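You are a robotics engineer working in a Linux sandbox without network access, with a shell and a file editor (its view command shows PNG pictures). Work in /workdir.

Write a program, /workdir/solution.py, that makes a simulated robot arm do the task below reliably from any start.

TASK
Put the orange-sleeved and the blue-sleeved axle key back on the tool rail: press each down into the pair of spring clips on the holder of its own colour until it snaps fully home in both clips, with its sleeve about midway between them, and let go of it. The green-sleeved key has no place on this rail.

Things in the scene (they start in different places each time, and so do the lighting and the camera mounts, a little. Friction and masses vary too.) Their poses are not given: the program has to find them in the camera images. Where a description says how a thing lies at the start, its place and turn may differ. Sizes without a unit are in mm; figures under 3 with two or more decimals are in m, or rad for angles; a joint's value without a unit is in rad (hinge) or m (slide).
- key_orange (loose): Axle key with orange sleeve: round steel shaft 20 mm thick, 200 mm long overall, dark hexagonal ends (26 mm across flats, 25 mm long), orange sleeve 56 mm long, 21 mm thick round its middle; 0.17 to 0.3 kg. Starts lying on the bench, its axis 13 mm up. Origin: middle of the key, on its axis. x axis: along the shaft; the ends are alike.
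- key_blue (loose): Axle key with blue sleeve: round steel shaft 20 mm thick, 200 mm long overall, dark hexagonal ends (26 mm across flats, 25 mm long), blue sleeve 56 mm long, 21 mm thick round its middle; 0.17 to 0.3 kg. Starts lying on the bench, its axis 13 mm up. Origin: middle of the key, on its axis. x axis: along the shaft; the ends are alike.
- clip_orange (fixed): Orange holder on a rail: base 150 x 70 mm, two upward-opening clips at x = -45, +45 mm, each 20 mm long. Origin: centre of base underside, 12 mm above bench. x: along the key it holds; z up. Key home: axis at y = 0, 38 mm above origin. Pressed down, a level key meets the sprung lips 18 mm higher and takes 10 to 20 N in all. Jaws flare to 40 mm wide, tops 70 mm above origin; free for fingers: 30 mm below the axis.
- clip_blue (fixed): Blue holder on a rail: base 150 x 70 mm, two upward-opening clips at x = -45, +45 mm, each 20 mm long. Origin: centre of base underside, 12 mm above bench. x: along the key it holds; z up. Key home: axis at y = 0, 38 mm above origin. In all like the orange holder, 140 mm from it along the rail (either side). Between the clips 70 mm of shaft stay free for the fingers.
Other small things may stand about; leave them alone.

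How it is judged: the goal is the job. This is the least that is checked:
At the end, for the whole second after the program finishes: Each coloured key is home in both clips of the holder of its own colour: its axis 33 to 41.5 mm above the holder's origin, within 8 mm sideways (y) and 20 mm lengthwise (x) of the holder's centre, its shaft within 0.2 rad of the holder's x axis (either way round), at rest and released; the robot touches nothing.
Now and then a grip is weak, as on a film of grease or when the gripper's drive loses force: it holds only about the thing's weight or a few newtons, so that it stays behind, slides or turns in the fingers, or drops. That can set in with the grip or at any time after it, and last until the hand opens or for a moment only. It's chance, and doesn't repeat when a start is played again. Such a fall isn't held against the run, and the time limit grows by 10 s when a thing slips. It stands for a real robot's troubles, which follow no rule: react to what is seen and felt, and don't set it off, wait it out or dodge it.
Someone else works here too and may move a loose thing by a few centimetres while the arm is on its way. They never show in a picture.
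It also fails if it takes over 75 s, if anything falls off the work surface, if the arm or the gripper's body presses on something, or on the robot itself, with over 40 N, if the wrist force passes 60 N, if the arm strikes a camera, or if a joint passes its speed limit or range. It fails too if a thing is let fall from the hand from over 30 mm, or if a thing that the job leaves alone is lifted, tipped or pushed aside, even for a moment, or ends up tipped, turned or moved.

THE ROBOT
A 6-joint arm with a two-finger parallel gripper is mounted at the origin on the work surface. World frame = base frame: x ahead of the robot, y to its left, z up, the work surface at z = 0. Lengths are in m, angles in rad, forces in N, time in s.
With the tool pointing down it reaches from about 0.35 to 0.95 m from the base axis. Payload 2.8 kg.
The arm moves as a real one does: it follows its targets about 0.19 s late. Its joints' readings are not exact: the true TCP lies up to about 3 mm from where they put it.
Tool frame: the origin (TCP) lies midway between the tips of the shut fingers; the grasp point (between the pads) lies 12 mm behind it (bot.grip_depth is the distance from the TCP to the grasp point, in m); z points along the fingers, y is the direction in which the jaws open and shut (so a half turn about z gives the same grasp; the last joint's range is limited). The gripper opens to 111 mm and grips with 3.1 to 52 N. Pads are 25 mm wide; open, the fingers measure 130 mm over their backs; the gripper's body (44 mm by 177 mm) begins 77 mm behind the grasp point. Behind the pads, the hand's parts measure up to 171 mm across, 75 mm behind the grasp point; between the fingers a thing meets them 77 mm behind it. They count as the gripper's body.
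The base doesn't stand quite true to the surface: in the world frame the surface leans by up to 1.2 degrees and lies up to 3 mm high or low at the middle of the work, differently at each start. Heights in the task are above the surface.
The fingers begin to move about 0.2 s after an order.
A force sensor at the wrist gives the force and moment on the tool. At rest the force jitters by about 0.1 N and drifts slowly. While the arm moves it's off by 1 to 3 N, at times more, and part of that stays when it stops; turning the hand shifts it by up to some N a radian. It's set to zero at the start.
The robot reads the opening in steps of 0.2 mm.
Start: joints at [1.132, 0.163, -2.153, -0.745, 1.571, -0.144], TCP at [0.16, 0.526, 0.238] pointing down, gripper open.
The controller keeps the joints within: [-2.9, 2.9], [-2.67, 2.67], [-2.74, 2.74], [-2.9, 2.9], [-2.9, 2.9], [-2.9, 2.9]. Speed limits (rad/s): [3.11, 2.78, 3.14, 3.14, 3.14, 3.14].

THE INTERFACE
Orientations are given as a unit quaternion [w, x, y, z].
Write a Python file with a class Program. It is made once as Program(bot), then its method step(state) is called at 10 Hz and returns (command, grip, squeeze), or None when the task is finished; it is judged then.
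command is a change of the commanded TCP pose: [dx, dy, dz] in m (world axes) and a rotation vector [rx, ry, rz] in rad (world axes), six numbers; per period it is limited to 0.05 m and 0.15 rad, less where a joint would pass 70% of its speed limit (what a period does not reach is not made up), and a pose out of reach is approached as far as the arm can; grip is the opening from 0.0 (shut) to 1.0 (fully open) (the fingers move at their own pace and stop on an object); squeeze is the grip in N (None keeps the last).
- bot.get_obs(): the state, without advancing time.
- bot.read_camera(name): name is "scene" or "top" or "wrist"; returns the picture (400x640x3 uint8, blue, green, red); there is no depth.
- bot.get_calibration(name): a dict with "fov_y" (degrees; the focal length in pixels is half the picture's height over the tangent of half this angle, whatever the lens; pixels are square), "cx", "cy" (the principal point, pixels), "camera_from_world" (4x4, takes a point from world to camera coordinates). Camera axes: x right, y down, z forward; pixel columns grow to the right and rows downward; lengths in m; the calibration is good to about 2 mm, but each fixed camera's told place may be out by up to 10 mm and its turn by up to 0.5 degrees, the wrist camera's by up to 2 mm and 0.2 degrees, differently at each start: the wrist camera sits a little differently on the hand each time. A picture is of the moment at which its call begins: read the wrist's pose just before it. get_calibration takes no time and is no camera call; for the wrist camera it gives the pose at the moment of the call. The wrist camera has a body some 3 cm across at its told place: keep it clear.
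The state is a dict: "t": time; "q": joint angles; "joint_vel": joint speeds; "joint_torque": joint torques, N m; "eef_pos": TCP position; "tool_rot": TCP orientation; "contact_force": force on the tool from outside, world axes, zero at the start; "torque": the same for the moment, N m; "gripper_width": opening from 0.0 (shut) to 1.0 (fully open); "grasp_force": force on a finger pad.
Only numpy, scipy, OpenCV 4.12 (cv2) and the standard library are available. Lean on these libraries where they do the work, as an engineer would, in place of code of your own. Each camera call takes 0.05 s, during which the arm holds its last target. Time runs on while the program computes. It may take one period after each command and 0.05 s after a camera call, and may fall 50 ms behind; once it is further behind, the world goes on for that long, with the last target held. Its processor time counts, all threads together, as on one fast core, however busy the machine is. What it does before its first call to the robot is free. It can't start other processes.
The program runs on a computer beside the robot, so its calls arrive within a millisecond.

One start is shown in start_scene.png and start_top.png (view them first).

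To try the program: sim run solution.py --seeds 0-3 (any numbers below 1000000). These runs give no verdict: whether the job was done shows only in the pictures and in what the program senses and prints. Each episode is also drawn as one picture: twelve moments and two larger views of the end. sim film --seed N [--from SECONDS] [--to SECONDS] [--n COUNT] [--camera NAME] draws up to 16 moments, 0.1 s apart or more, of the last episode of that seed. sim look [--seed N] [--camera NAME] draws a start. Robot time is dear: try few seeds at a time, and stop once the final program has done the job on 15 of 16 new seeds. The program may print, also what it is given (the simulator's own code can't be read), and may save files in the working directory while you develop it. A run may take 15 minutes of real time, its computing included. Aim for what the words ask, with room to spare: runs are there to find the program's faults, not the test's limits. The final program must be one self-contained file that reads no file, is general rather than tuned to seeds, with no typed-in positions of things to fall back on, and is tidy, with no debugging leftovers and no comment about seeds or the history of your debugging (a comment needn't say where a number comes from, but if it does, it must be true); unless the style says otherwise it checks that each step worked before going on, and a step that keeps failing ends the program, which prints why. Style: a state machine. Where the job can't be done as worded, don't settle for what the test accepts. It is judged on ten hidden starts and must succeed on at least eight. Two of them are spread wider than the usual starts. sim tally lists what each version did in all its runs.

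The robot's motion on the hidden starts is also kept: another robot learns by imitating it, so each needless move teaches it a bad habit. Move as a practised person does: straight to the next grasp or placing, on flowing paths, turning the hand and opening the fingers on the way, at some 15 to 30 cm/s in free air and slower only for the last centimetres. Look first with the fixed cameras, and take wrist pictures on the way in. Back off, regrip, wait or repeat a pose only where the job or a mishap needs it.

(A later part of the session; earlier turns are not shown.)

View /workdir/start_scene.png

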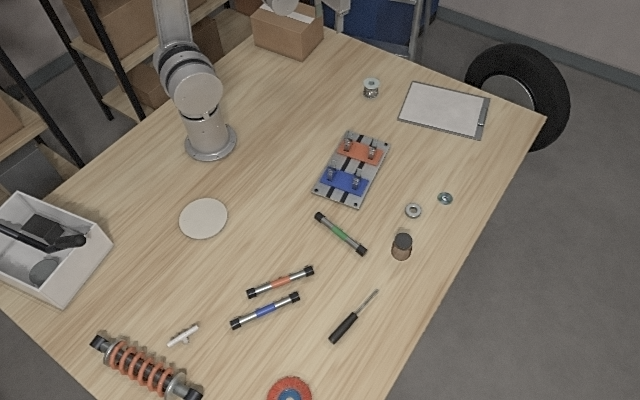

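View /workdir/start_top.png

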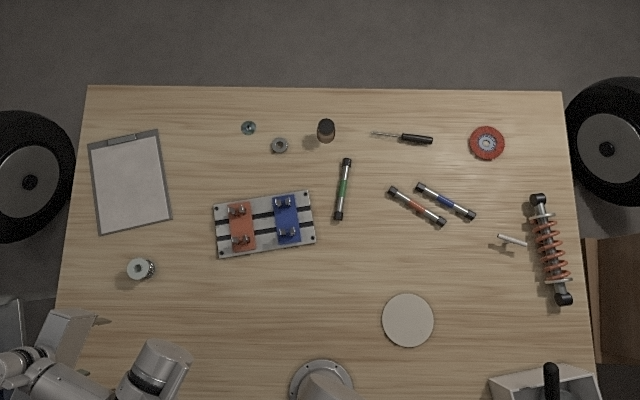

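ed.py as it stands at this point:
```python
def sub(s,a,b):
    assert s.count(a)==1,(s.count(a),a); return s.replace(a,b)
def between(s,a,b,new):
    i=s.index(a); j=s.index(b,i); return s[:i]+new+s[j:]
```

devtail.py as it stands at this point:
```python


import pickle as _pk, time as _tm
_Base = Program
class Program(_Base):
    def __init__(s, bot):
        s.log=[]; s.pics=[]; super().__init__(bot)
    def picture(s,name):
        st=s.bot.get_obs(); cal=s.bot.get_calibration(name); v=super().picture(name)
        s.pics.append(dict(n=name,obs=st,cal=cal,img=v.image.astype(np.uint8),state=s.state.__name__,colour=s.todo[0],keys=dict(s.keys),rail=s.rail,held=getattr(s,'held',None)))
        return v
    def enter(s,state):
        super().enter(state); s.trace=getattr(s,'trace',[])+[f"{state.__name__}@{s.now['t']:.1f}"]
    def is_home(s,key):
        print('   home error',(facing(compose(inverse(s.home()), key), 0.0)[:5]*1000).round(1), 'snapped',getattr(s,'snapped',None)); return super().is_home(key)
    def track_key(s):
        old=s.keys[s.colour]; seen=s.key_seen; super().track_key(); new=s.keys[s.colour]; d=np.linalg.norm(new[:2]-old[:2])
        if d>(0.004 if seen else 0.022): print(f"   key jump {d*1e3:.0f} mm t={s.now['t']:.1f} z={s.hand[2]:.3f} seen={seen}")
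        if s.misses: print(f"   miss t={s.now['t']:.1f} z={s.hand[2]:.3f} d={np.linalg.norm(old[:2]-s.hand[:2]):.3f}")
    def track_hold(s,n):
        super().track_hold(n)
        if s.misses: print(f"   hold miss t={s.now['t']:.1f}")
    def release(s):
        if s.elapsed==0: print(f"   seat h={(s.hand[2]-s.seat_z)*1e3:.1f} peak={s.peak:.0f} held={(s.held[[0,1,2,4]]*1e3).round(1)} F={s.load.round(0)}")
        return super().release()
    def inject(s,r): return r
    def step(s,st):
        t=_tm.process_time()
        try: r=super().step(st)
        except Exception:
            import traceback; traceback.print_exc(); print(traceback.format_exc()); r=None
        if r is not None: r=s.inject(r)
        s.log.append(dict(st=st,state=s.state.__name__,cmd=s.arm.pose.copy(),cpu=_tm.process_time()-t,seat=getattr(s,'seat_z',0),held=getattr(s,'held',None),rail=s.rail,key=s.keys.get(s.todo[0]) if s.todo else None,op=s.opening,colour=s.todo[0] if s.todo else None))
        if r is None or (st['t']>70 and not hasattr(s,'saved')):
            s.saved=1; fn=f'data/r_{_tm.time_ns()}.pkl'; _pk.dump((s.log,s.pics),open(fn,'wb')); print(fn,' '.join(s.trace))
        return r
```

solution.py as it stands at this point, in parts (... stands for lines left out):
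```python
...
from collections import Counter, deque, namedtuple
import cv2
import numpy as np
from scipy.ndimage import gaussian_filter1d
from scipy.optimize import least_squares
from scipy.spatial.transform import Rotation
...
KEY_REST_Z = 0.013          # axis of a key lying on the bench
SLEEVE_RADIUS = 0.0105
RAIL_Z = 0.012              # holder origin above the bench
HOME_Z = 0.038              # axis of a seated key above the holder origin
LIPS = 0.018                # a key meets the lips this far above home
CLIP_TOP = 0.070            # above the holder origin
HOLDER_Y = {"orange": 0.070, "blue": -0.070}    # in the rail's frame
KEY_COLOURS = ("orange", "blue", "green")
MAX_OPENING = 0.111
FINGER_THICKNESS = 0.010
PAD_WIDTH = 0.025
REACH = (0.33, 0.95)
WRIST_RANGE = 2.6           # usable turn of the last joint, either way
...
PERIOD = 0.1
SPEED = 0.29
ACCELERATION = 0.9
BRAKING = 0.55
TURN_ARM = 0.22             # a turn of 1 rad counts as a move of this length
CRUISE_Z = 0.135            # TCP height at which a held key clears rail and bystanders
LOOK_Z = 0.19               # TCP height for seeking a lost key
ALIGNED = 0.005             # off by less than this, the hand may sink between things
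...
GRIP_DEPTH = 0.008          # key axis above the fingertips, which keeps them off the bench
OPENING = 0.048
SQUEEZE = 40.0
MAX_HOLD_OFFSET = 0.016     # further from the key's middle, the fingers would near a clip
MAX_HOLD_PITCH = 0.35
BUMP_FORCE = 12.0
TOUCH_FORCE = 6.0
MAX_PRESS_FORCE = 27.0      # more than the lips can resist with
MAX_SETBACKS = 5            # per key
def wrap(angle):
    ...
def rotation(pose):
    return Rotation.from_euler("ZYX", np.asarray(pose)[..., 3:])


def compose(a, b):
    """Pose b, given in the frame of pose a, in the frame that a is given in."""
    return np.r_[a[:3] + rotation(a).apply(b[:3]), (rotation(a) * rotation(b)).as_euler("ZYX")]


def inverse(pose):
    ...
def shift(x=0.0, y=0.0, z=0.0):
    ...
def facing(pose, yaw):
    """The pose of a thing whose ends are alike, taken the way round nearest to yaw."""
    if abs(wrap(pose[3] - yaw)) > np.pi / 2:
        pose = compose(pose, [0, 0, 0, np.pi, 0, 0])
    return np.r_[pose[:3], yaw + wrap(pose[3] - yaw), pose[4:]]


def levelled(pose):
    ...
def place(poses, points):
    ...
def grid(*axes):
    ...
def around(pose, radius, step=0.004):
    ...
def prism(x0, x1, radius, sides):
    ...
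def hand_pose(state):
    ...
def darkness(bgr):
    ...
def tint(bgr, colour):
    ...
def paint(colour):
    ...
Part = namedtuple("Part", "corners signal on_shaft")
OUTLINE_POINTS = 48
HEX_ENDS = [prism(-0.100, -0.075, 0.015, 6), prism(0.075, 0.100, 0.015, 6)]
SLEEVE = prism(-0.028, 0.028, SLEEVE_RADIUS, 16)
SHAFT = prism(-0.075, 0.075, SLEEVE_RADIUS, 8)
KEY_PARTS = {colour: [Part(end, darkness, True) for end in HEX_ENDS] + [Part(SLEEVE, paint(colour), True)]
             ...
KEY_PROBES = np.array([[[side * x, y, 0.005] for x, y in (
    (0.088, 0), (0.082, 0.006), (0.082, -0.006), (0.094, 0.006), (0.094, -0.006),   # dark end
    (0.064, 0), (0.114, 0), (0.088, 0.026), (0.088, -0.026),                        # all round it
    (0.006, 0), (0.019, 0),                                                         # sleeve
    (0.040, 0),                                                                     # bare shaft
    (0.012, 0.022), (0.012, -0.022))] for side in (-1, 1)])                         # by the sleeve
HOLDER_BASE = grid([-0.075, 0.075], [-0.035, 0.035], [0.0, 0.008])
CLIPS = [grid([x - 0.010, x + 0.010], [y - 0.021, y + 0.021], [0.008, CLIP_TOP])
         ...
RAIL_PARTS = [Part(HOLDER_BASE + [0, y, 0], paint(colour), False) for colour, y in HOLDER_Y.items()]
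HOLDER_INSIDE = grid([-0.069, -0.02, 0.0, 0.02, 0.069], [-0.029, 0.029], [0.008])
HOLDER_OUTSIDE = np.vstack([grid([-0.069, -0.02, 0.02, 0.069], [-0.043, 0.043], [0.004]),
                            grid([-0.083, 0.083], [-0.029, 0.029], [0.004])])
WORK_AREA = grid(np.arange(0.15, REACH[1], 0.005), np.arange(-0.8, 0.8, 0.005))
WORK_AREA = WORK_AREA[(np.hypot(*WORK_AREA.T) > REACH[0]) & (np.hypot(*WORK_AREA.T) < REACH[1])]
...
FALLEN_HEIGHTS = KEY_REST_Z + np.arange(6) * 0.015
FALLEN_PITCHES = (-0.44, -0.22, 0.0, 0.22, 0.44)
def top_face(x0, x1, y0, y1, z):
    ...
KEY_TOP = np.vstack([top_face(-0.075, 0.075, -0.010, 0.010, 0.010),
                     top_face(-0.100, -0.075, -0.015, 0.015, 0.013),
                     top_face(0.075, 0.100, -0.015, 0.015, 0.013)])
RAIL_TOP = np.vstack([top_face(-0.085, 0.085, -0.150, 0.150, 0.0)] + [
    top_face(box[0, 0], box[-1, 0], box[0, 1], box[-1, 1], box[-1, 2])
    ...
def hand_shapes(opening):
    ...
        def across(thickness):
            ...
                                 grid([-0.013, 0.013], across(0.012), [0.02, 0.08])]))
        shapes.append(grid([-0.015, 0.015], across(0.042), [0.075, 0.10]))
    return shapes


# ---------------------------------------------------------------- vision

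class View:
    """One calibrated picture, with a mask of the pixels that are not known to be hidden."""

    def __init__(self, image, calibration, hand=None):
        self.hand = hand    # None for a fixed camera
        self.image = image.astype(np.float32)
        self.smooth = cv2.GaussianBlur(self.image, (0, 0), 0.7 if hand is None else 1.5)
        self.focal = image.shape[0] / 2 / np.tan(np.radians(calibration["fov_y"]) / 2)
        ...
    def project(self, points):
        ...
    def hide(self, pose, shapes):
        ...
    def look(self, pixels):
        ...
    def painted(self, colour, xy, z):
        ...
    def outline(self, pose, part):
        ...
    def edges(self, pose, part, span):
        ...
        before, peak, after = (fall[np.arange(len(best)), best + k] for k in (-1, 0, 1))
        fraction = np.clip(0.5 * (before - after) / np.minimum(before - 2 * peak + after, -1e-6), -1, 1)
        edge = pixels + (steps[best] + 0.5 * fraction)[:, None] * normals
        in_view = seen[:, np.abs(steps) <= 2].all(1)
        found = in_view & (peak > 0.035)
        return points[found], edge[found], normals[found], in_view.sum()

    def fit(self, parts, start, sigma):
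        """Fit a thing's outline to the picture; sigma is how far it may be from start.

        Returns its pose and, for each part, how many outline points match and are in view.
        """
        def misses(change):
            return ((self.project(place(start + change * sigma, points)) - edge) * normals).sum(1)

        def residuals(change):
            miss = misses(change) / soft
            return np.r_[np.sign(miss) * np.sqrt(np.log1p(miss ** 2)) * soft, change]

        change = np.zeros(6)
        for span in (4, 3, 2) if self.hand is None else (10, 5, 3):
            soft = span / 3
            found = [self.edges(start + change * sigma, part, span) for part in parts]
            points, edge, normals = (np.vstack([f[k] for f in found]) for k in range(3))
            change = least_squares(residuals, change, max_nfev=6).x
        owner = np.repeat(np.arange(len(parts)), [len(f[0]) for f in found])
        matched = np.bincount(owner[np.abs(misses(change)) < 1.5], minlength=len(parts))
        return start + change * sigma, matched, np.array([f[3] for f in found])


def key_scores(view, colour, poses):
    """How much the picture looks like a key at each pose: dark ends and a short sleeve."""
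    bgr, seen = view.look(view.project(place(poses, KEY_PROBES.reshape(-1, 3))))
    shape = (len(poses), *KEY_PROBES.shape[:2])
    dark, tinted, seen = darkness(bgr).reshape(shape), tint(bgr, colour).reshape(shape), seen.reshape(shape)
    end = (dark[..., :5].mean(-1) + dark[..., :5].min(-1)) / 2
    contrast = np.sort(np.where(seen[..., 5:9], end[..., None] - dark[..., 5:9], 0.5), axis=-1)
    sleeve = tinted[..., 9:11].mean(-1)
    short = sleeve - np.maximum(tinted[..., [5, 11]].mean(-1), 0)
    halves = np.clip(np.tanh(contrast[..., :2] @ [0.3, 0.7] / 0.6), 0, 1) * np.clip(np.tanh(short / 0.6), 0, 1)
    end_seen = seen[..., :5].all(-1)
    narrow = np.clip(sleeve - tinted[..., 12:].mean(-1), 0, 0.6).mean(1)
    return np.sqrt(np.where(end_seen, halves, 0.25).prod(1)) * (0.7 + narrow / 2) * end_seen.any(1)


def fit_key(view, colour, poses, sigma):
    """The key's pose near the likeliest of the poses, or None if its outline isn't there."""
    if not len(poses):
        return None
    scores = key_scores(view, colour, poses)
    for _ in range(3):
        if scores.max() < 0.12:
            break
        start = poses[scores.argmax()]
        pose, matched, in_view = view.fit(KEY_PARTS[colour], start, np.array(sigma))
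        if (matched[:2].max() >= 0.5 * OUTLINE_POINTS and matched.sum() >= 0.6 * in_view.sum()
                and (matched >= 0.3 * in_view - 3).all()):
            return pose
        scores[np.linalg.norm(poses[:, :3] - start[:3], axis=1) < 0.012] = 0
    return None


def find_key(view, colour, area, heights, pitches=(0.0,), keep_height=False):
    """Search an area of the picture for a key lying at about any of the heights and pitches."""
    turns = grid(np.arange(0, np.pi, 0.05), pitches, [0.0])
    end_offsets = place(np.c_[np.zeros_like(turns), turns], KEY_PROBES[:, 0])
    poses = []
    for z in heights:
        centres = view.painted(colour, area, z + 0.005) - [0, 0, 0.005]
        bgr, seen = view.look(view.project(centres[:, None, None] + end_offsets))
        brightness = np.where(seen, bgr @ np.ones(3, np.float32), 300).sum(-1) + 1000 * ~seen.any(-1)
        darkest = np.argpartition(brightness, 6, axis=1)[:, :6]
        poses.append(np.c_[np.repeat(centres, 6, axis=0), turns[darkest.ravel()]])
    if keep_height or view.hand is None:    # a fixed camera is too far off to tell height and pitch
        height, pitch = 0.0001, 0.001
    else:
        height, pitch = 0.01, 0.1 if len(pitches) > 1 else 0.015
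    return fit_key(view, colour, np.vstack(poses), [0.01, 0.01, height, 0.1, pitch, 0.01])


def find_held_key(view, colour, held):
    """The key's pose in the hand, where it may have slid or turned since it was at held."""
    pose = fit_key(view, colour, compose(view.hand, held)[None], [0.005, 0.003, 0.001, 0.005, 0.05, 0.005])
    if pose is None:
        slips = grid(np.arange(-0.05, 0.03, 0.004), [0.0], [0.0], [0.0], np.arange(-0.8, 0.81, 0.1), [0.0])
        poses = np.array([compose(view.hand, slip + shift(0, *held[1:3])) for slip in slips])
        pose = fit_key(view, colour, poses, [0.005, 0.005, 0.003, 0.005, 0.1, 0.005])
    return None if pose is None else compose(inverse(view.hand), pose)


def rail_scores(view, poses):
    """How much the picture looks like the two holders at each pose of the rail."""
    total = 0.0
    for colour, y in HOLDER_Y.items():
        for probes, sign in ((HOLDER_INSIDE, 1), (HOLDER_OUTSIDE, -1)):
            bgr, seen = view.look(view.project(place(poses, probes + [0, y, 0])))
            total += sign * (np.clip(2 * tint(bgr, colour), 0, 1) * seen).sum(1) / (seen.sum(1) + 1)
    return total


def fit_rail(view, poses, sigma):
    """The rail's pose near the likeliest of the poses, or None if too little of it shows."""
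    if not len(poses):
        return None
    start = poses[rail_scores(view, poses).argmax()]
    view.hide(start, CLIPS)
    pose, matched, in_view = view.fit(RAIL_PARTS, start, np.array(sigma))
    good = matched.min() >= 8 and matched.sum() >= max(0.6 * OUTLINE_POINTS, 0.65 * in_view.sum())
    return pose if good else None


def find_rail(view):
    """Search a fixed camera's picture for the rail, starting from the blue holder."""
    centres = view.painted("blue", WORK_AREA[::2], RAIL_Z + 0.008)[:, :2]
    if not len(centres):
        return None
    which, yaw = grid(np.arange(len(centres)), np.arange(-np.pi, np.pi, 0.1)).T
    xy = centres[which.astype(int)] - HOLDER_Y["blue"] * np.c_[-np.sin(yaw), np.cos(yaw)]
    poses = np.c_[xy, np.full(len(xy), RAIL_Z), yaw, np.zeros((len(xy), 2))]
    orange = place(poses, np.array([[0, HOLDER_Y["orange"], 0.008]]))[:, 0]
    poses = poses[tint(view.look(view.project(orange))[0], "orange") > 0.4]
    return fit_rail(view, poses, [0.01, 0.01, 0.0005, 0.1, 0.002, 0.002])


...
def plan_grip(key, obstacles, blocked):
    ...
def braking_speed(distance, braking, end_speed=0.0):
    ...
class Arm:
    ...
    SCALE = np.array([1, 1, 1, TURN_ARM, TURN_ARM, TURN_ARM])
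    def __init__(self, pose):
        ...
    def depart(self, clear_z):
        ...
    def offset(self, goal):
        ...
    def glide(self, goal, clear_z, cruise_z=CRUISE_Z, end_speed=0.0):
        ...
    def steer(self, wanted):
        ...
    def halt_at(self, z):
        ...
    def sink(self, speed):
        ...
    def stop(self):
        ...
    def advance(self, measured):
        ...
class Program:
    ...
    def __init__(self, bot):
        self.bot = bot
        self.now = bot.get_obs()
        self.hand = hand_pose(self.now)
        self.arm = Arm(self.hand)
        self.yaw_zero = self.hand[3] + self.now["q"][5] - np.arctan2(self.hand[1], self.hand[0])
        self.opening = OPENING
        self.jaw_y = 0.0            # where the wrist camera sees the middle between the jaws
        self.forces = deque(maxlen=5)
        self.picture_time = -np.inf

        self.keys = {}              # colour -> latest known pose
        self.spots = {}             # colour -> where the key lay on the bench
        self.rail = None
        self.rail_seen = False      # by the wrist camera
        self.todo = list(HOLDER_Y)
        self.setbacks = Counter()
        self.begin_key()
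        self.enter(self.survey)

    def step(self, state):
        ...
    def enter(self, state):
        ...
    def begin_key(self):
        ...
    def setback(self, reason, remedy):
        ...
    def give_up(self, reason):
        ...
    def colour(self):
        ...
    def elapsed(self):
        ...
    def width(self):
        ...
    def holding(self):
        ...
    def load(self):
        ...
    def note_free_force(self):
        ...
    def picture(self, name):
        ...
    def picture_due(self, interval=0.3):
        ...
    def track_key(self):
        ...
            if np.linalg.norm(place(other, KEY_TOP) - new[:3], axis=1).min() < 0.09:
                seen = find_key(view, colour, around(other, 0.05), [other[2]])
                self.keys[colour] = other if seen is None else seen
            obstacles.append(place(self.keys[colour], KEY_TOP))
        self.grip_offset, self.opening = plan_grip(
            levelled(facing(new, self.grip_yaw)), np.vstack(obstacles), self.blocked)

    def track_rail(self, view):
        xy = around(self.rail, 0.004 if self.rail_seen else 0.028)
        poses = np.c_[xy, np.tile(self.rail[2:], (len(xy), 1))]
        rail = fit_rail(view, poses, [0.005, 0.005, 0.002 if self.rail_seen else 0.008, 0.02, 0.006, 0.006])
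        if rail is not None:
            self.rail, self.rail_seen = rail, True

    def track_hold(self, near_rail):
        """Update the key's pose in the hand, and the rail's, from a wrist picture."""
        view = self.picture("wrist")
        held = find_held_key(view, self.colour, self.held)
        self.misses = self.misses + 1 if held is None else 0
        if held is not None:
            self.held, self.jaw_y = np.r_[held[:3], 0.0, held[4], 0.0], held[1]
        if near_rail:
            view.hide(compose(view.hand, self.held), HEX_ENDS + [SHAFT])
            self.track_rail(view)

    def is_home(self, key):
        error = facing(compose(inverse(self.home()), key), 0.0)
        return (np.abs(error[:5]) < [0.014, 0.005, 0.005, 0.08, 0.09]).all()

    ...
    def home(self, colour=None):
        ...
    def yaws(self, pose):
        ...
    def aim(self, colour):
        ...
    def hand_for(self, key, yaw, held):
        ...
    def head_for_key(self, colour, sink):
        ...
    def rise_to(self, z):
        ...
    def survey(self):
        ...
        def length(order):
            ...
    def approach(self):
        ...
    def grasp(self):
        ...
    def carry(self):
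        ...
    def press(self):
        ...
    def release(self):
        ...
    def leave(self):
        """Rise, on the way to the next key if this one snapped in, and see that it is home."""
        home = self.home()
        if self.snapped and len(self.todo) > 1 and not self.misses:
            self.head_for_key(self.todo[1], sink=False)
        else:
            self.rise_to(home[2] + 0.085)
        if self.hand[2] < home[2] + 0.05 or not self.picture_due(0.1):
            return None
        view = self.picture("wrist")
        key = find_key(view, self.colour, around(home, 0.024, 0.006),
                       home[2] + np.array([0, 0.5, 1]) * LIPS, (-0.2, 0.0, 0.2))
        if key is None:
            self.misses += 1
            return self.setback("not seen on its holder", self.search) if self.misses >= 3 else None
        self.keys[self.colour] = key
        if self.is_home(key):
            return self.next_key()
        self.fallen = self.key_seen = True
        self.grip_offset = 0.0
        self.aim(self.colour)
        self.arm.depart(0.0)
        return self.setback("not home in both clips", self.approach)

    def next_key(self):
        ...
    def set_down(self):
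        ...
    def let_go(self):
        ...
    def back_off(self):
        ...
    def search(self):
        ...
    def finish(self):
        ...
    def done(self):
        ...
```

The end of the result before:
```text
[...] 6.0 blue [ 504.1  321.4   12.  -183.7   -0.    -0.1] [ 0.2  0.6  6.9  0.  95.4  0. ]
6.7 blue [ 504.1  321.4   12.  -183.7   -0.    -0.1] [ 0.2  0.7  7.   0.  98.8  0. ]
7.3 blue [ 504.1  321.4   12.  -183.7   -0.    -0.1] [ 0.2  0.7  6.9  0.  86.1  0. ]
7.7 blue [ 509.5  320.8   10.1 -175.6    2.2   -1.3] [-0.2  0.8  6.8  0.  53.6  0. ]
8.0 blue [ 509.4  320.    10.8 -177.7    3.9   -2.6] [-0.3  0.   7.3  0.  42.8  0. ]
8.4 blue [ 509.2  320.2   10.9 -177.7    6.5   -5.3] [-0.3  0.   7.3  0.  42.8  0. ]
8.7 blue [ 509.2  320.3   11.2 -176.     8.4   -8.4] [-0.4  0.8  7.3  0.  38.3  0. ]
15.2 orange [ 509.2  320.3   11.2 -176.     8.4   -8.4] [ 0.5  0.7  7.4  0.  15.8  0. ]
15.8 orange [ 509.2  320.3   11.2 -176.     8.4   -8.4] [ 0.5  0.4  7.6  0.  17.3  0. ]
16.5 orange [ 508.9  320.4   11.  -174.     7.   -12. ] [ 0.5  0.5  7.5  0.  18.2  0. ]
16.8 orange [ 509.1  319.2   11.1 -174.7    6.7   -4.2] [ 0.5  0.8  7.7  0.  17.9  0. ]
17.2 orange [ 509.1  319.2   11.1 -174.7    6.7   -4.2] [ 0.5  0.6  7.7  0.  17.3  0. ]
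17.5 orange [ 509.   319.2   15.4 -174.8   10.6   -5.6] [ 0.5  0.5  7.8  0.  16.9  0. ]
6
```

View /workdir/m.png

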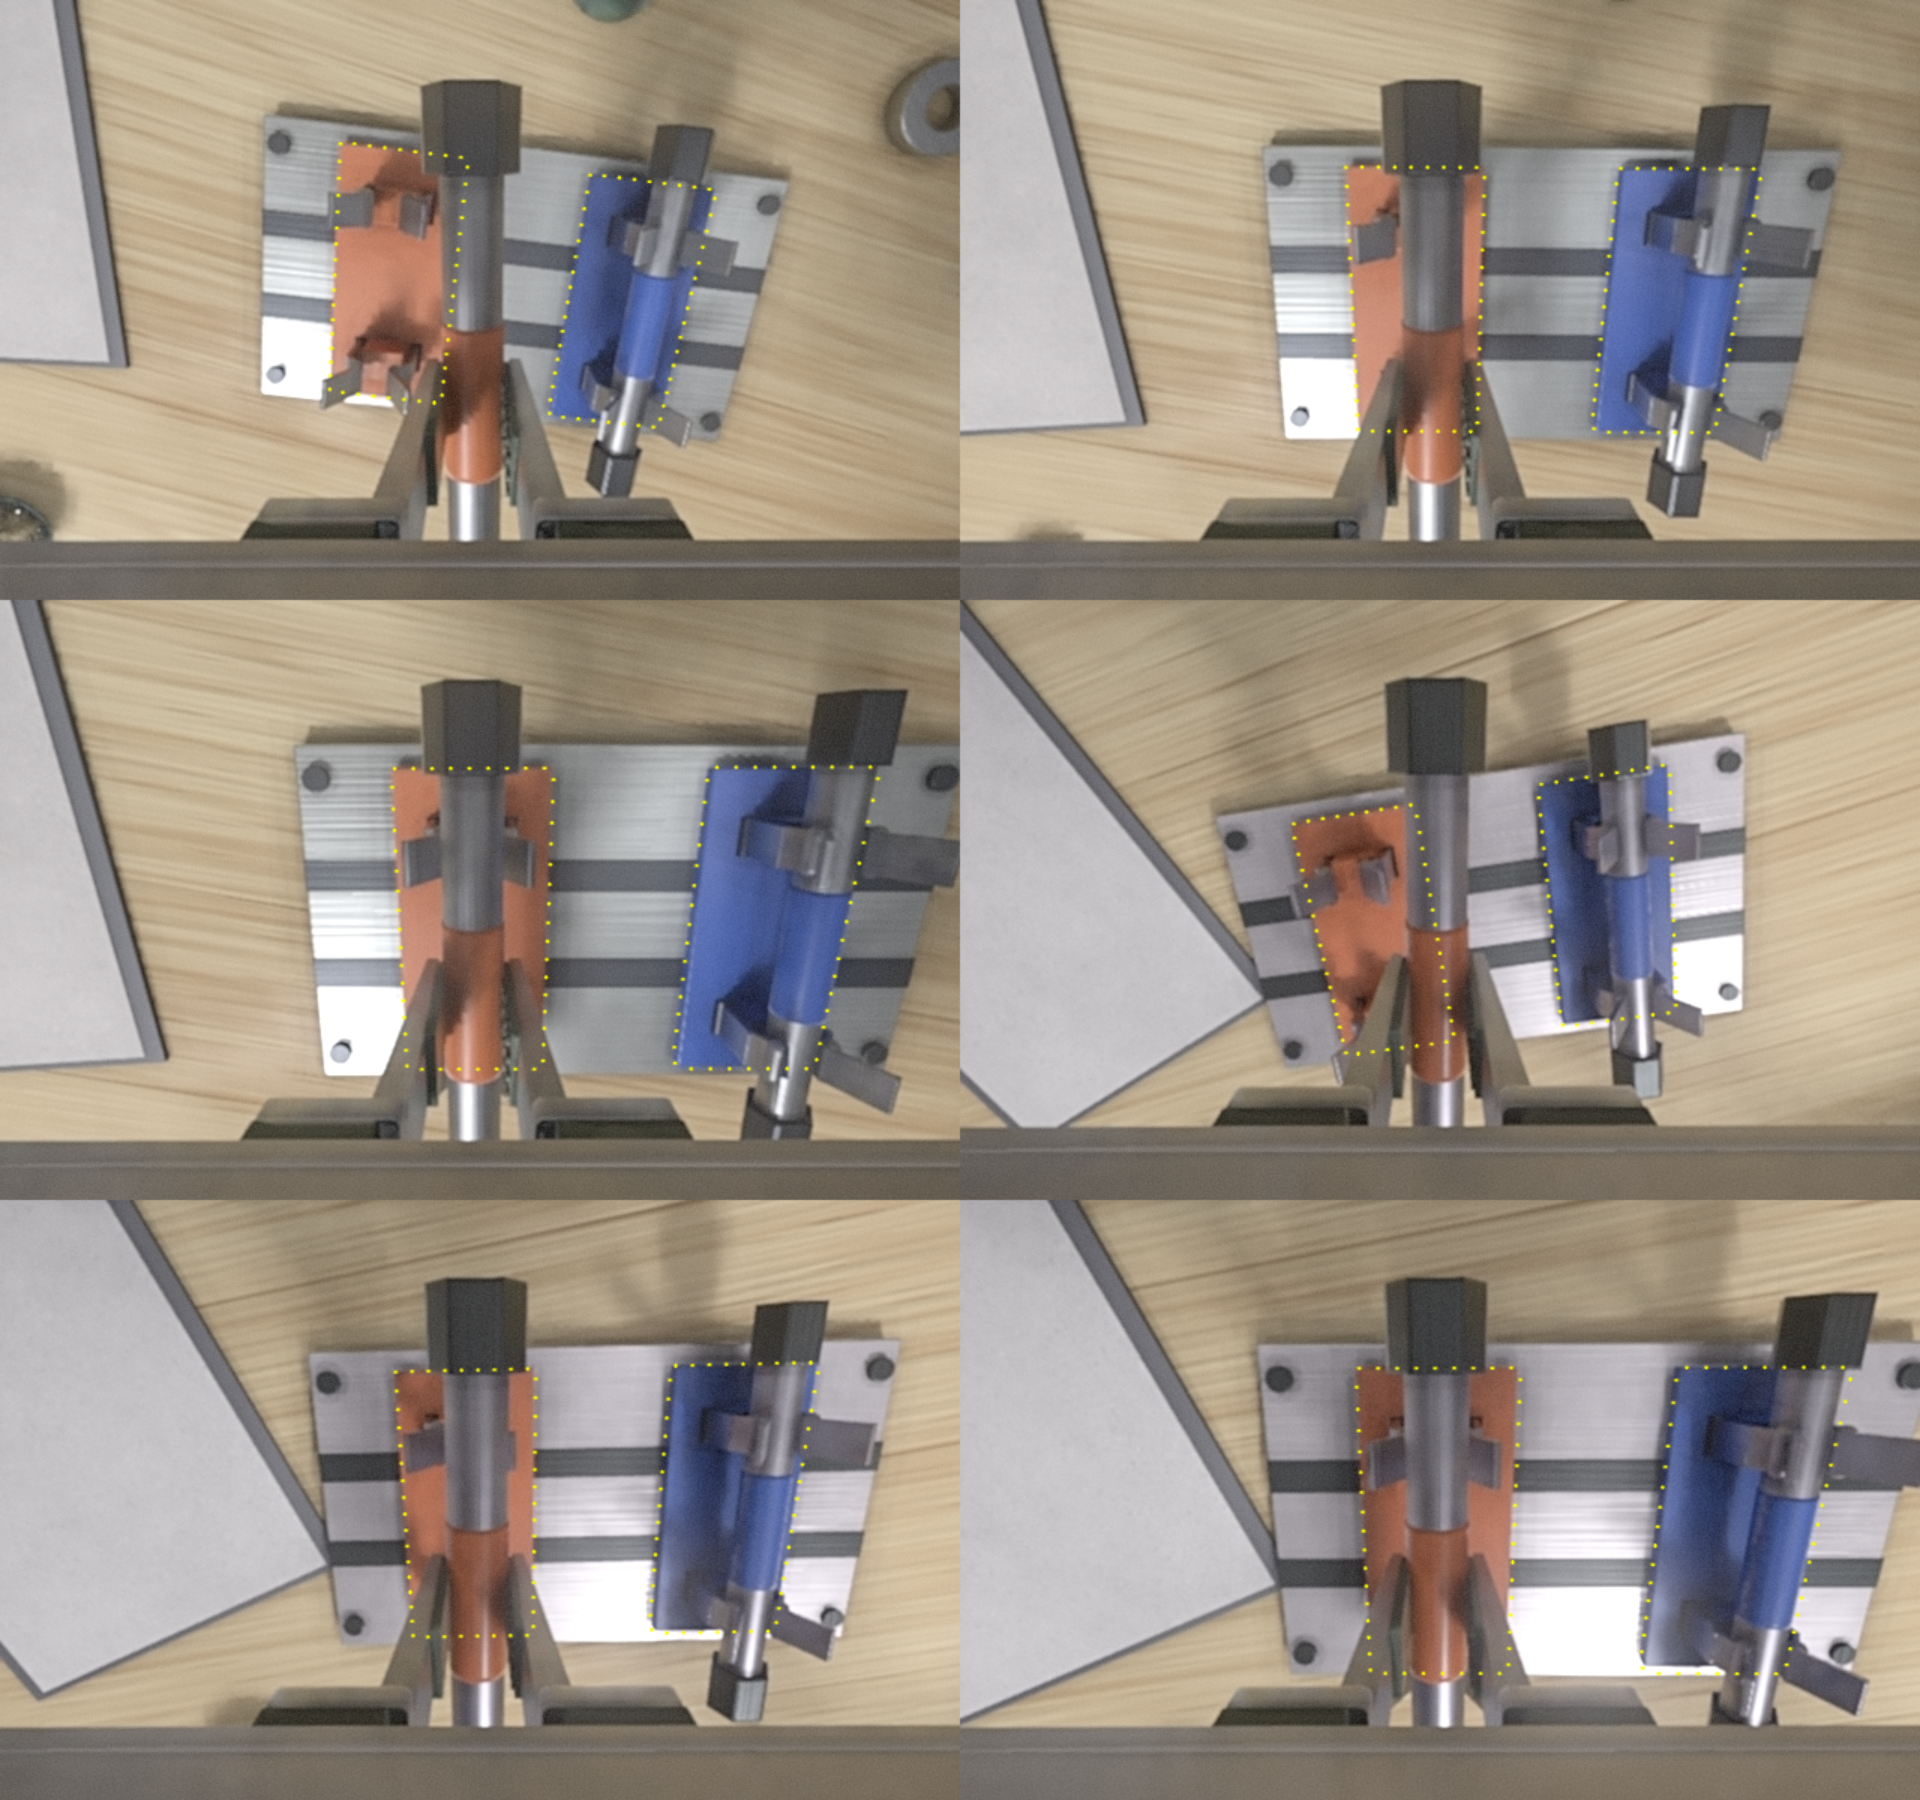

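```bash
cd /workdir; cat > t4.py <<'E'
import pickle,sys,glob
import solution
from solution import *
np.set_printoptions(precision=3,suppress=True,linewidth=200)
info=[]
ks=solution.key_scores
def k2(v,c,p):
    s=ks(v,c,p); info.append(f"score {s.max():.2f}"); return s
solution.key_scores=k2
f0=View.fit
def f2(s,*a,**k):
    r=f0(s,*a,**k); info.append(f"{r[1]}{r[2]}"); last.append(r[0]); return r
View.fit=f2
def draw(im,v,pose,parts,col):
    for p in parts:
        for q in v.outline(pose,p)[1]: cv2.circle(im,tuple((q*16).round().astype(int)),10,col,-1,cv2.LINE_AA,4)
ims=[]
for f in sorted(glob.glob('data/r_*')):
    log,pics=pickle.load(open(f,'rb'))
    for p in pics:
        if p['state'] not in('leave',) and not (p['state']=='approach' and f.endswith('4466.pkl') and 4<p['obs']['t']<4.6): continue
        v=View(p['img'],p['cal'],hand_pose(p['obs'])); v.hide(v.hand,hand_shapes(p['obs']['gripper_width']*.111)); info.clear(); last=[]
        home=compose(p['rail'],shift(0,HOLDER_Y[p['colour']],HOME_Z))
        if p['state']=='leave': k=find_key(v,p['colour'],around(home,0.024,0.006),home[2]+np.array([0,.5,1])*LIPS,(-.2,0,.2))
        else: old=p['keys'][p['colour']]; k=find_key(v,p['colour'],around(old,0.08),[old[2]])
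        print(f[-9:],round(p['obs']['t'],1),p['colour'],k is not None,*info)
        if k is None:
            im=p['img'].copy()
            if last: draw(im,v,last[0],KEY_PARTS['blue'],(0,255,0))
            ims.append(im)
if ims:
    ims=(ims*4)[:4]
    cv2.imwrite('m.png',cv2.resize(np.vstack([np.hstack(ims[i:i+2]) for i in range(0,4,2)]),None,fx=1.4,fy=1.4))
E
python3 t4.py
```

View /workdir/m.png

```text
05827.pkl 13.0 blue True score 0.54 [39 38 16][48 48 48]
05827.pkl 22.2 orange True score 0.48 [41 42 16][48 48 48]
49501.pkl 10.3 blue True score 0.51 [35 39 20][48 48 48]
49501.pkl 19.5 orange True score 0.45 [39 37 15][48 48 48]
84466.pkl 4.0 blue True score 0.55 [43 40 37][48 48 48]
84466.pkl 4.4 blue True score 0.43 [12 39 26][31 48 48]
84466.pkl 11.2 blue False score 0.45 [27 42 13][48 48 48] [27 43 13][48 48 48] [ 0 18 12][18 48 41]
84466.pkl 11.3 blue True score 0.42 [38 46 14][48 48 48]
84466.pkl 20.1 orange True score 0.39 [40 42 18][48 48 48]
84466.pkl 22.7 orange True score 0.44 [37 43 18][48 48 48]
63795.pkl 13.4 blue True score 0.60 [18 24  3][48 48 48] [35 37 17][48 48 48]
63795.pkl 23.3 orange True score 0.47 [32 39 29][48 48 48]
41438.pkl 9.2 blue True score 0.30 [14  0  5][48 20 44] [ 0 13 10][20 48 44] [42 27 26][48 48 48]
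41438.pkl 18.6 orange False score 0.33 [16  1  7][48 23 45] [16  0 11][48 16 41] [42 25 19][48 48 48]
41438.pkl 18.7 orange False score 0.31 [21  0 10][48 25 44] [ 0 15 13][21 48 44] [16  5  6][48 23 48]
41438.pkl 18.9 orange False score 0.32 [20  0 11][48 25 45] [18  1 11][48 22 48] [ 0 19 14][22 48 45]
```

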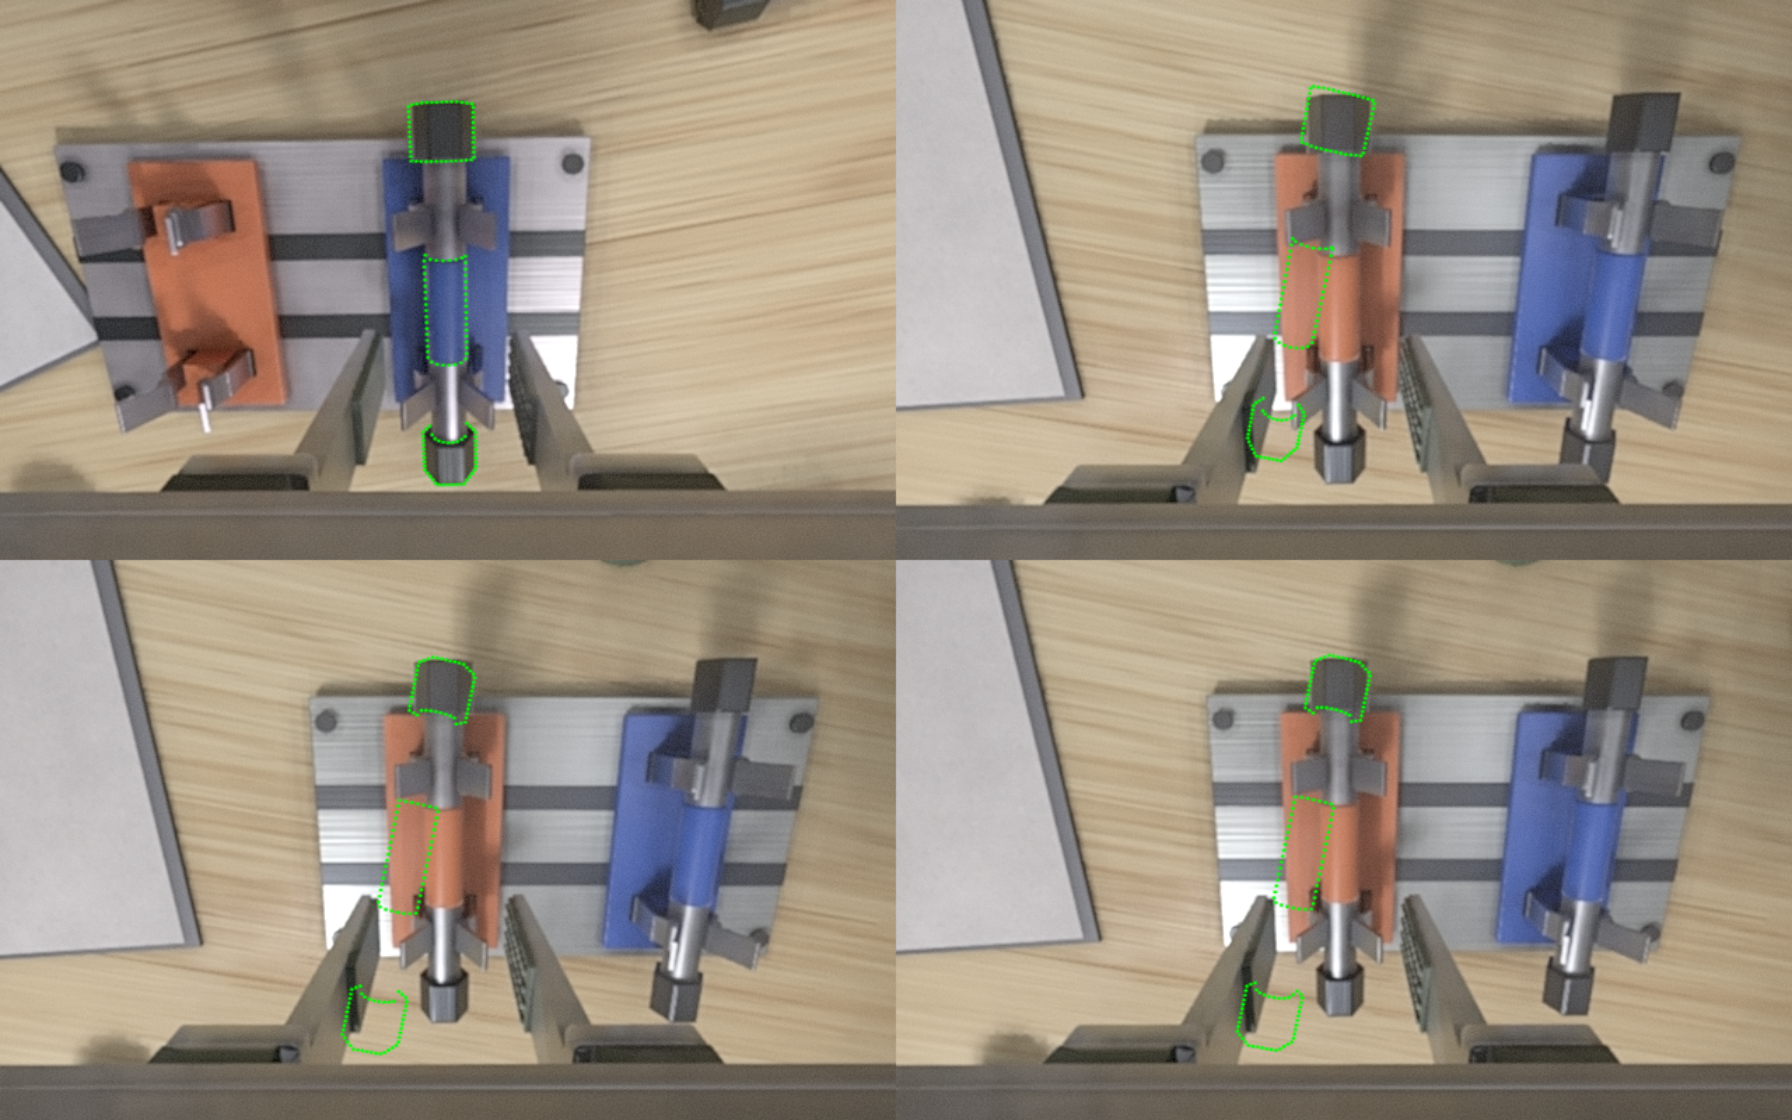

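```bash
cd /workdir; python3 - <<'E'
from ed import *
s=open('solution.py').read()
s=between(s,"    def fit(self, parts","def key_scores",'''    def fit(self, parts, start, prior):
        """Fit a thing's outline to the picture; prior is the covariance of the pose start."""
        def misses(change):
            return ((self.project(place(start + spread @ change, points)) - edge) * normals).sum(1)

        def residuals(change):
            miss = misses(change) / soft
            return np.r_[np.sign(miss) * np.sqrt(np.log1p(miss ** 2)) * soft, change]

        spread, change = np.linalg.cholesky(prior), np.zeros(6)
        for span in (4, 3, 2) if self.hand is None else (10, 5, 3):
            soft = span / 3
            found = [self.edges(start + spread @ change, part, span) for part in parts]
            points, edge, normals = (np.vstack([f[k] for f in found]) for k in range(3))
            result = least_squares(residuals, change, max_nfev=6)
            change = result.x
        owner = np.repeat(np.arange(len(parts)), [len(f[0]) for f in found])
        return Fit(pose=start + spread @ change,
                   covariance=spread @ np.linalg.solve(result.jac.T @ result.jac, spread.T),
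                   matched=np.bincount(owner[np.abs(misses(change)) < 1.5], minlength=len(parts)),
                   in_view=np.array([f[3] for f in found]))


''')
s=sub(s,'''class View:
''','''# matched and in_view count the outline points of each part.
Fit = namedtuple("Fit", "pose covariance matched in_view")


def variances(*sigmas):
    return np.diag(np.square(sigmas))


class View:
''')
s=sub(s,"np.tanh(contrast[..., :2] @ [0.3, 0.7] / 0.6)","np.tanh(contrast[..., :3] @ [0.2, 0.5, 0.3] / 0.5)")
s=sub(s,"np.where(end_seen, halves, 0.25)","np.where(end_seen, halves, 0.08)")
s=between(s,"def fit_key(","def find_key(",'''def fit_key(view, colour, poses, prior):
    """The key's pose near the likeliest of the poses, or None if its outline isn't there."""
    if not len(poses):
        return None
    scores = key_scores(view, colour, poses)
    for _ in range(4):
        if scores.max() < 0.06:
            break
        start = poses[scores.argmax()]
        pose, _, matched, in_view = view.fit(KEY_PARTS[colour], start, prior)
        # Over a holder of its own colour, only the rims of the sleeve stand out.
        if (matched[:2].max() >= 0.55 * OUTLINE_POINTS and (matched >= in_view * [0.4, 0.4, 0.2] - 2).all()
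                and matched.sum() >= (0.7 if view.hand is None else 0.52) * in_view.sum()):
            return pose
        scores[np.linalg.norm(poses[:, :3] - start[:3], axis=1) < 0.012] = 0
    return None


''')
s=sub(s,"np.float32), 300)","np.float32), 400)")
s=sub(s,"[0.01, 0.01, height, 0.1, pitch, 0.01])","variances(0.01, 0.01, height, 0.1, pitch, 0.01))")
s=between(s,"def find_held_key(","def rail_scores",'''def find_held_key(view, colour, held):
    """The key's pose in the hand, where it may have slid or turned since it was at held."""
    pose = fit_key(view, colour, compose(view.hand, held)[None], variances(0.005, 0.003, 0.001, 0.005, 0.05, 0.005))
    if pose is None:
        slips = grid(np.arange(-0.05, 0.03, 0.004), [held[1]], [held[2]], [0.0], np.arange(-0.8, 0.81, 0.1), [0.0])
        pose = fit_key(view, colour, compose(view.hand, slips), variances(0.005, 0.005, 0.003, 0.005, 0.1, 0.005))
    return None if pose is None else compose(inverse(view.hand), pose)


def find_key_on_holder(view, colour, home):
    """The pose of a key that lies in a holder's clips, home or not."""
    lies = grid(np.arange(-0.02, 0.021, 0.004), [0.0], [0.0, LIPS / 2, LIPS], [0.0], [-0.2, 0.0, 0.2], [0.0])
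    return fit_key(view, colour, compose(home, lies), variances(0.01, 0.005, 0.01, 0.03, 0.1, 0.01))


''')
s=sub(s,'''    """Pose b, given in the frame of pose a, in the frame that a is given in."""
    return np.r_[a[:3] + rotation(a).apply(b[:3]), (rotation(a) * rotation(b)).as_euler("ZYX")]''','''    """Pose or poses b, given in the frame of pose a, in the frame that a is given in."""
    return np.hstack([a[:3] + rotation(a).apply(b[..., :3]), (rotation(a) * rotation(b)).as_euler("ZYX")])''')
s=sub(s,"compose(pose, [0, 0, 0, np.pi, 0, 0])","compose(pose, np.array([0, 0, 0, np.pi, 0, 0]))")
s=sub(s,"np.asarray(pose)[..., 3:]","pose[..., 3:]")
s=between(s,"def fit_rail(","def find_rail(",'''def fit_rail(view, poses, prior):
    """The rail's Fit near the likeliest of the poses, or None if too little of it shows."""
    if not len(poses):
        return None
    start = poses[rail_scores(view, poses).argmax()]
    view.hide(start, CLIPS)
    fit = view.fit(RAIL_PARTS, start, prior)
    enough = max(0.55 * OUTLINE_POINTS, 0.65 * fit.in_view.sum())
    return fit if fit.matched.min() >= 7 and fit.matched.sum() >= enough else None


''')
s=sub(s,"    return fit_rail(view, poses, [0.01, 0.01, 0.0005, 0.1, 0.002, 0.002])","    fit = fit_rail(view, poses, variances(0.01, 0.01, 0.0001, 0.1, 0.001, 0.001))\n    return None if fit is None else fit.pose")
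s=between(s,"    def track_rail(","    def track_hold(",'''    def track_rail(self, view):
        """Add a wrist picture to what is known of the rail's pose."""
        for colour, key in self.keys.items():
            if colour != self.colour:
                view.hide(key, HEX_ENDS + [SHAFT])
        xy = self.rail[None, :2] if self.rail_seen else around(self.rail, 0.032)
        fit = fit_rail(view, np.c_[xy, np.tile(self.rail[2:], (len(xy), 1))], self.rail_covariance)
        if fit is not None:
            self.rail, self.rail_seen = fit.pose, True
            # The arm's readings err a little differently at the next picture.
            self.rail_covariance = fit.covariance + variances(0.001, 0.001, 0.0003, 0.003, 0.001, 0.001)

''')
s=sub(s,"        self.rail_seen = False ","        self.rail_covariance = variances(0.005, 0.005, 0.008, 0.03, 0.01, 0.01)\n        self.rail_seen = False ")
s=sub(s,'''        key = find_key(view, self.colour, around(home, 0.024, 0.006),
                       home[2] + np.array([0, 0.5, 1]) * LIPS, (-0.2, 0.0, 0.2))
''','''        key = find_key_on_holder(view, self.colour, home)
''')
s=sub(s,'''        view = self.picture("wrist")
        key = find_key_on_holder(view,''','''        key = find_key_on_holder(self.picture("wrist"),''')
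s=sub(s,"return (np.abs(error[:5]) < [0.014, 0.005, 0.005, 0.08, 0.09]).all()","return error[2] < 0.005 and (np.abs(error[:5]) < [0.014, 0.005, 0.009, 0.08, 0.09]).all()")
open('solution.py','w').write(s)
d=open('devtail.py').read()
d=sub(d,"        print('   home error'","        if s.state==s.leave: print('   home error'")
d=sub(d,"'snapped',None)); return","'snapped',None))\n        return")
open('devtail.py','w').write(d)
E
cat > t4.py <<'E'
import pickle,sys,glob,time
import solution
from solution import *
np.set_printoptions(precision=1,suppress=True,linewidth=200)
info=[]
ks=solution.key_scores
def k2(v,c,p):
    s=ks(v,c,p); info.append(f"score {s.max():.2f}"); return s
solution.key_scores=k2
f0=View.fit
def f2(s,*a,**k):
    r=f0(s,*a,**k); info.append(f"{r[2]}{r[3]}"); return r
View.fit=f2
n=0
for f in sorted(glob.glob('data/s0_*')):
    d=pickle.load(open(f,'rb'))
    for c in KEY_COLOURS:
        r=[find_key(View(d[k][1],d[k][0]),c,WORK_AREA,[0.013]) for k in ('top','scene')]+[find_key(View(d[k][1],d[k][0]),c,WORK_AREA,FALLEN_HEIGHTS,FALLEN_PITCHES) for k in ('top','scene')]
        print([None if x is None else int(np.linalg.norm(x[:2]-r[0][:2])*1e3) for x in r],end=' ')
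    print()
for f in sorted(glob.glob('data/r_*')):
    log,pics=pickle.load(open(f,'rb')); P=Program.__new__(Program); P.rail=pics[1]['rail'];P.rail_seen=False;P.rail_covariance=variances(0.005, 0.005, 0.008, 0.03, 0.01, 0.01)
    for i,p in enumerate(pics):
        if p['n']!='wrist': continue
        def mk():
            v=View(p['img'],p['cal'],hand_pose(p['obs'])); v.hide(v.hand,hand_shapes(p['obs']['gripper_width']*.111)); return v
        v=mk(); info.clear(); c=p['colour']; P.todo=[c]; P.keys=p['keys']
        home=compose(P.rail,shift(0,HOLDER_Y[c],HOME_Z)); tag=(f[-9:],round(p['obs']['t'],1),c,p['state'])
        if p['state']=='leave':
            k=find_key_on_holder(v,c,home); k2_=find_key(v,c,WORK_AREA,FALLEN_HEIGHTS,FALLEN_PITCHES)
            print(*tag,[None if x is None else facing(compose(inverse(home),x),0)[:5]*1e3 for x in (k,k2_)],*info)
        elif p['state']=='carry':
            k=find_held_key(v,c,p['held'])
            if k is None or len(info)>2: print(*tag,'HELD',k,*info)
            if np.linalg.norm(home[:2]-v.hand[:2])<0.13:
                v.hide(compose(v.hand,p['held']),HEX_ENDS+[SHAFT]); P.track_rail(v); print('      ',*tag[1:3],P.rail*1e3,info[-1])
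        elif p['state']=='approach':
            old=p['keys'][c]; k=find_key(v,c,around(old,0.08),[old[2]])
            if k is None or len(info)>2: print(*tag,k,*info)
E
OMP_NUM_THREADS=1 python3 t4.py
```

```text
[0, 20, 2, 30] [0, 14, 29, 14] [0, 17, 0, 6] 
[0, 13, 12, 7] [0, 16, 7, 7] [0, 11, 0, 4] 
[0, 6, 4, 31] [0, 4, 14, 4] [0, 4, 4, 5] 
[0, 4, 29, 23] [0, 3, 0, 16] [0, 4, 5, 26] 
[0, 19, 25, 19] [0, 17, 19, 28] [0, 19, 0, 19] 
[0, 6, 0, 6] [0, 11, 29, 45] [0, 2, 20, 30] 
[0, 9, 4, 6] [0, 11, 7, 41] [0, 10, 16, 10] 
[0, 7, 6, 22] [0, 6, 13, 41] [0, 7, 5, 8] 
[0, 14, 12, 33] [0, 14, 12, 21] [0, 13, 21, 52] 
[0, 14, 19, 18] [0, 16, 5, 4] [0, 15, 0, 15] 
[0, 11, 29, 26] [0, 12, 10, None] [0, 13, 23, 11] 
[0, 8, 20, 30] [0, 8, 4, 45] [0, 6, 1, 6] 
05827.pkl 4.7 blue approach [ 0.5 -0.4  0.   1.7  0.  -0. ] score 0.49 [ 7 42 36][30 48 48] [12 42 47][28 48 48]
       8.5 blue [ 523.8  284.    17.3 -204.    -3.1   20.8] [25 26][25 36]
       8.9 blue [ 523.7  282.6   17.2 -203.4   -3.4   16.7] [19 18][35 18]
       9.2 blue [ 523.9  282.9   16.9 -202.9   -2.9   16.2] [21 26][35 26]
05827.pkl 13.0 blue leave [array([1.9, 0.5, 0.2, 3.9, 9.1]), array([1.9, 0.5, 0.2, 4.2, 9.2])] score 0.57 [39 40 16][48 48 48] score 0.69 [31 28  9][48 48 48] [39 38 16][48 48 48]
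05827.pkl 14.9 orange approach [ 0.5 -0.1  0.   2.4 -0.  -0. ] score 0.32 [43  9 32][48 32 48] [38 15 44][48 26 48]
       17.5 orange [ 524.2  283.2   17.  -202.6   -2.9   13.5] [24 26][35 26]
       17.9 orange [ 523.9  282.3   16.8 -201.5   -2.7   17.7] [18 32][18 32]
       18.2 orange [ 523.8  282.4   17.3 -198.4   -2.6   14.8] [24 21][24 27]
05827.pkl 22.2 orange leave [array([ 1.4,  1. , -1.7, -0.4, 13.6]), array([ 1.4,  1.1, -1.7, -0.3, 13.4])] score 0.53 [41 41 16][48 48 48] score 0.52 [40 42 16][48 48 48]
       7.0 blue [554.1 138.7   9.4  24.2  -7.    4.4] [29 27][37 31]
       7.4 blue [554.1 138.7   9.4  24.2  -7.    4.4] [24  8][37 15]
       7.7 blue [553.6 137.3  11.2  22.7 -12.4  -2.9] [22 25][35 25]
49501.pkl 10.3 blue leave [array([ 0.7, -0.6, -2.1,  3.8,  0.1]), array([ 0.7, -0.6, -2.1,  3.8, -0.3])] score 0.61 [36 39 20][48 48 48] score 0.67 [29 32  2][48 48 48] [35 39 20][48 48 48]
       16.1 orange [553.5 137.5  11.3  24.2 -13.2  -5.9] [36 12][36 12]
       16.4 orange [553.6 136.6  11.   25.6 -13.1  -1.6] [14 31][14 31]
       16.8 orange [553.5 136.5  11.2  26.5 -15.3   0.1] [26 19][26 31]
49501.pkl 19.5 orange leave [array([ 0.3,  0.2, -1.2,  0.4, -2. ]), array([ 0.3,  0.3, -1.1,  0.3, -3.8])] score 0.53 [40 39 15][48 48 48] score 0.57 [ 9 19  7][48 48 40] [40 37 15][48 48 48]
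       7.7 blue [ 509.5  320.8   10.1 -175.6    6.2   -2.8] [31 28][36 28]
       8.0 blue [ 509.5  319.9   11.  -176.3    6.3   -6.1] [27 25][37 25]
       8.4 blue [ 509.2  320.2   11.2 -176.8    7.8   -7.7] [28 25][35 25]
       8.7 blue [ 509.2  320.3   11.3 -176.2    8.7   -9.4] [28 23][35 24]
84466.pkl 11.2 blue leave [array([ 0.2, -0.6, -1.2,  2.9, 12.8]), array([ 0.2,  0. , -1.1,  8.7, 10.9])] score 0.51 [43 27 13][48 48 48] score 0.52 [28 43 12][48 48 48]
84466.pkl 11.3 blue leave [array([ 0.1, -0.2, -2.1,  5. , 18. ]), array([ 0.2, -0.3, -1.6,  4. , 11.7])] score 0.52 [46 38 14][48 48 48] score 0.57 [37 46 13][48 48 48]
       16.5 orange [ 509.   320.3   11.2 -174.7    8.   -10.4] [23 18][23 19]
       16.8 orange [ 509.1  319.3   11.  -174.3    8.3   -6.8] [17 30][17 30]
       17.2 orange [ 509.2  319.6   11.1 -171.7    7.7   -6.4] [24 15][24 31]
       17.5 orange [ 509.2  319.6   11.1 -171.7    7.7   -6.4] [24  6][24 24]
84466.pkl 20.1 orange leave [array([ 1.2,  0.4, -1.5, -1.8, 13.5]), array([ 1.1,  0.4, -1.1, -1.9,  8.6])] score 0.50 [41 40 19][48 48 48] score 0.52 [ 5 15  6][13 48 40] [40 41 18][48 48 48]
84466.pkl 22.7 orange leave [array([ 1.1,  0.6, -0.8, -0.2,  8.2]), array([ 1.1,  0.6, -0.9, -0.4,  9.6])] score 0.49 [42 38 18][48 48 48] score 0.52 [21  5  7][48 13 39] [7 6 7][48 48 48] [39 43 18][48 48 48]
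       9.6 blue [ 409.6  240.1   15.9 -179.5   -6.1   21.8] [14 39][17 41]
       9.9 blue [ 409.   240.1   15.3 -179.7  -10.7   22.6] [24 38][34 38]
       10.2 blue [ 408.8  240.1   14.9 -178.2  -14.4   18.4] [24 20][36 20]
       10.6 blue [ 408.6  240.3   14.4 -177.3  -13.8   15.5] [22 25][36 25]
       10.9 blue [ 408.5  240.3   14.1 -174.6  -13.1   11.7] [21 24][36 24]
63795.pkl 13.4 blue leave [array([-0.1, -0.2, -2. , -2.4, 25.2]), array([-0.1, -0.2, -1.7, -2. , 20.6])] score 0.51 [38 37 17][48 48 48] score 0.76 [20 29  4][48 48 48] [20 29  4][48 48 48] [15 24  3][48 48 48] [35 38 17][48 48 48]
       20.1 orange [ 407.9  240.6   13.7 -174.   -11.7   15.4] [18 31][18 31]
       20.5 orange [ 408.3  240.    13.9 -171.6  -12.6   16.4] [24 24][24 29]
       20.9 orange [ 408.4  239.7   14.5 -170.8  -13.4   14.2] [24 24][24 24]
63795.pkl 23.3 orange leave [array([ 0.4,  1.2, -1.6,  4.4,  9.5]), array([ 0.4,  1.2, -1.5,  4.7,  9.3])] score 0.52 [39 32 29][48 48 48] score 0.56 [ 9 20  6][48 48 41] [32 39 29][48 48 48]
       5.8 blue [622.1 249.7   7.1 173.7   7.7   1. ] [29 28][33 37]
       6.2 blue [621.6 249.7   7.2 172.6   9.2  -0.9] [31  7][36 16]
       6.5 blue [621.6 247.6   8.3 171.1   7.2  -2.8] [20 24][37 24]
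41438.pkl 9.2 blue leave [array([ 1.5, -0.9, -0. , -0.2, 12.1]), array([ 1.5, -1. ,  0.2, -0.2,  7.9])] score 0.47 [42 27 26][48 48 48] score 0.48 [42 25 27][48 48 48]
41438.pkl 11.7 orange approach [ 0.6 -0.2  0.   1.7  0.  -0. ] score 0.45 [ 3 11 37][29 48 48] [ 1  5 14][16 48 48] [15 32 46][28 48 48]
       15.0 orange [621.2 247.3   8.6 172.2   7.5  -6.9] [36 14][36 14]
       15.3 orange [621.5 246.5   8.7 171.7   7.5  -4.8] [16 28][16 29]
       15.7 orange [621.5 246.7   8.8 173.7   8.9  -3.5] [25 21][25 31]
       16.0 orange [621.4 246.6   9.6 176.1   8.6  -5.2] [24 23][24 24]
41438.pkl 18.6 orange leave [array([ 0.8,  0.6, -0.7,  1. ,  9.3]), array([ 0.8,  0.5, -0.8,  0.6, 10.5])] score 0.43 [42 25 18][48 48 48] score 0.39 [42 25 19][48 48 48]
41438.pkl 18.7 orange leave [array([ 0.9,  0. , -0.9, -4.9, 10.4]), array([ 0.9,  0.2, -1.1, -2.8, 12.8])] score 0.41 [45 25 28][48 48 48] score 0.35 [45 30 22][48 48 48]
41438.pkl 18.9 orange leave [array([ 0.8,  0.4, -0.9,  0.9, 12.7]), array([ 0.8,  0.5, -1. ,  0.3, 12.4])] score 0.41 [46 27 25][48 48 48] score 0.36 [45 27 23][48 48 48]
41438.pkl 22.8 orange approach None score 0.40 [45 16 40][48 48 48] [29 13  0][48 48 38] [ 0 16  9][ 0 48 40] [ 0  4 11][48 36 48]
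```

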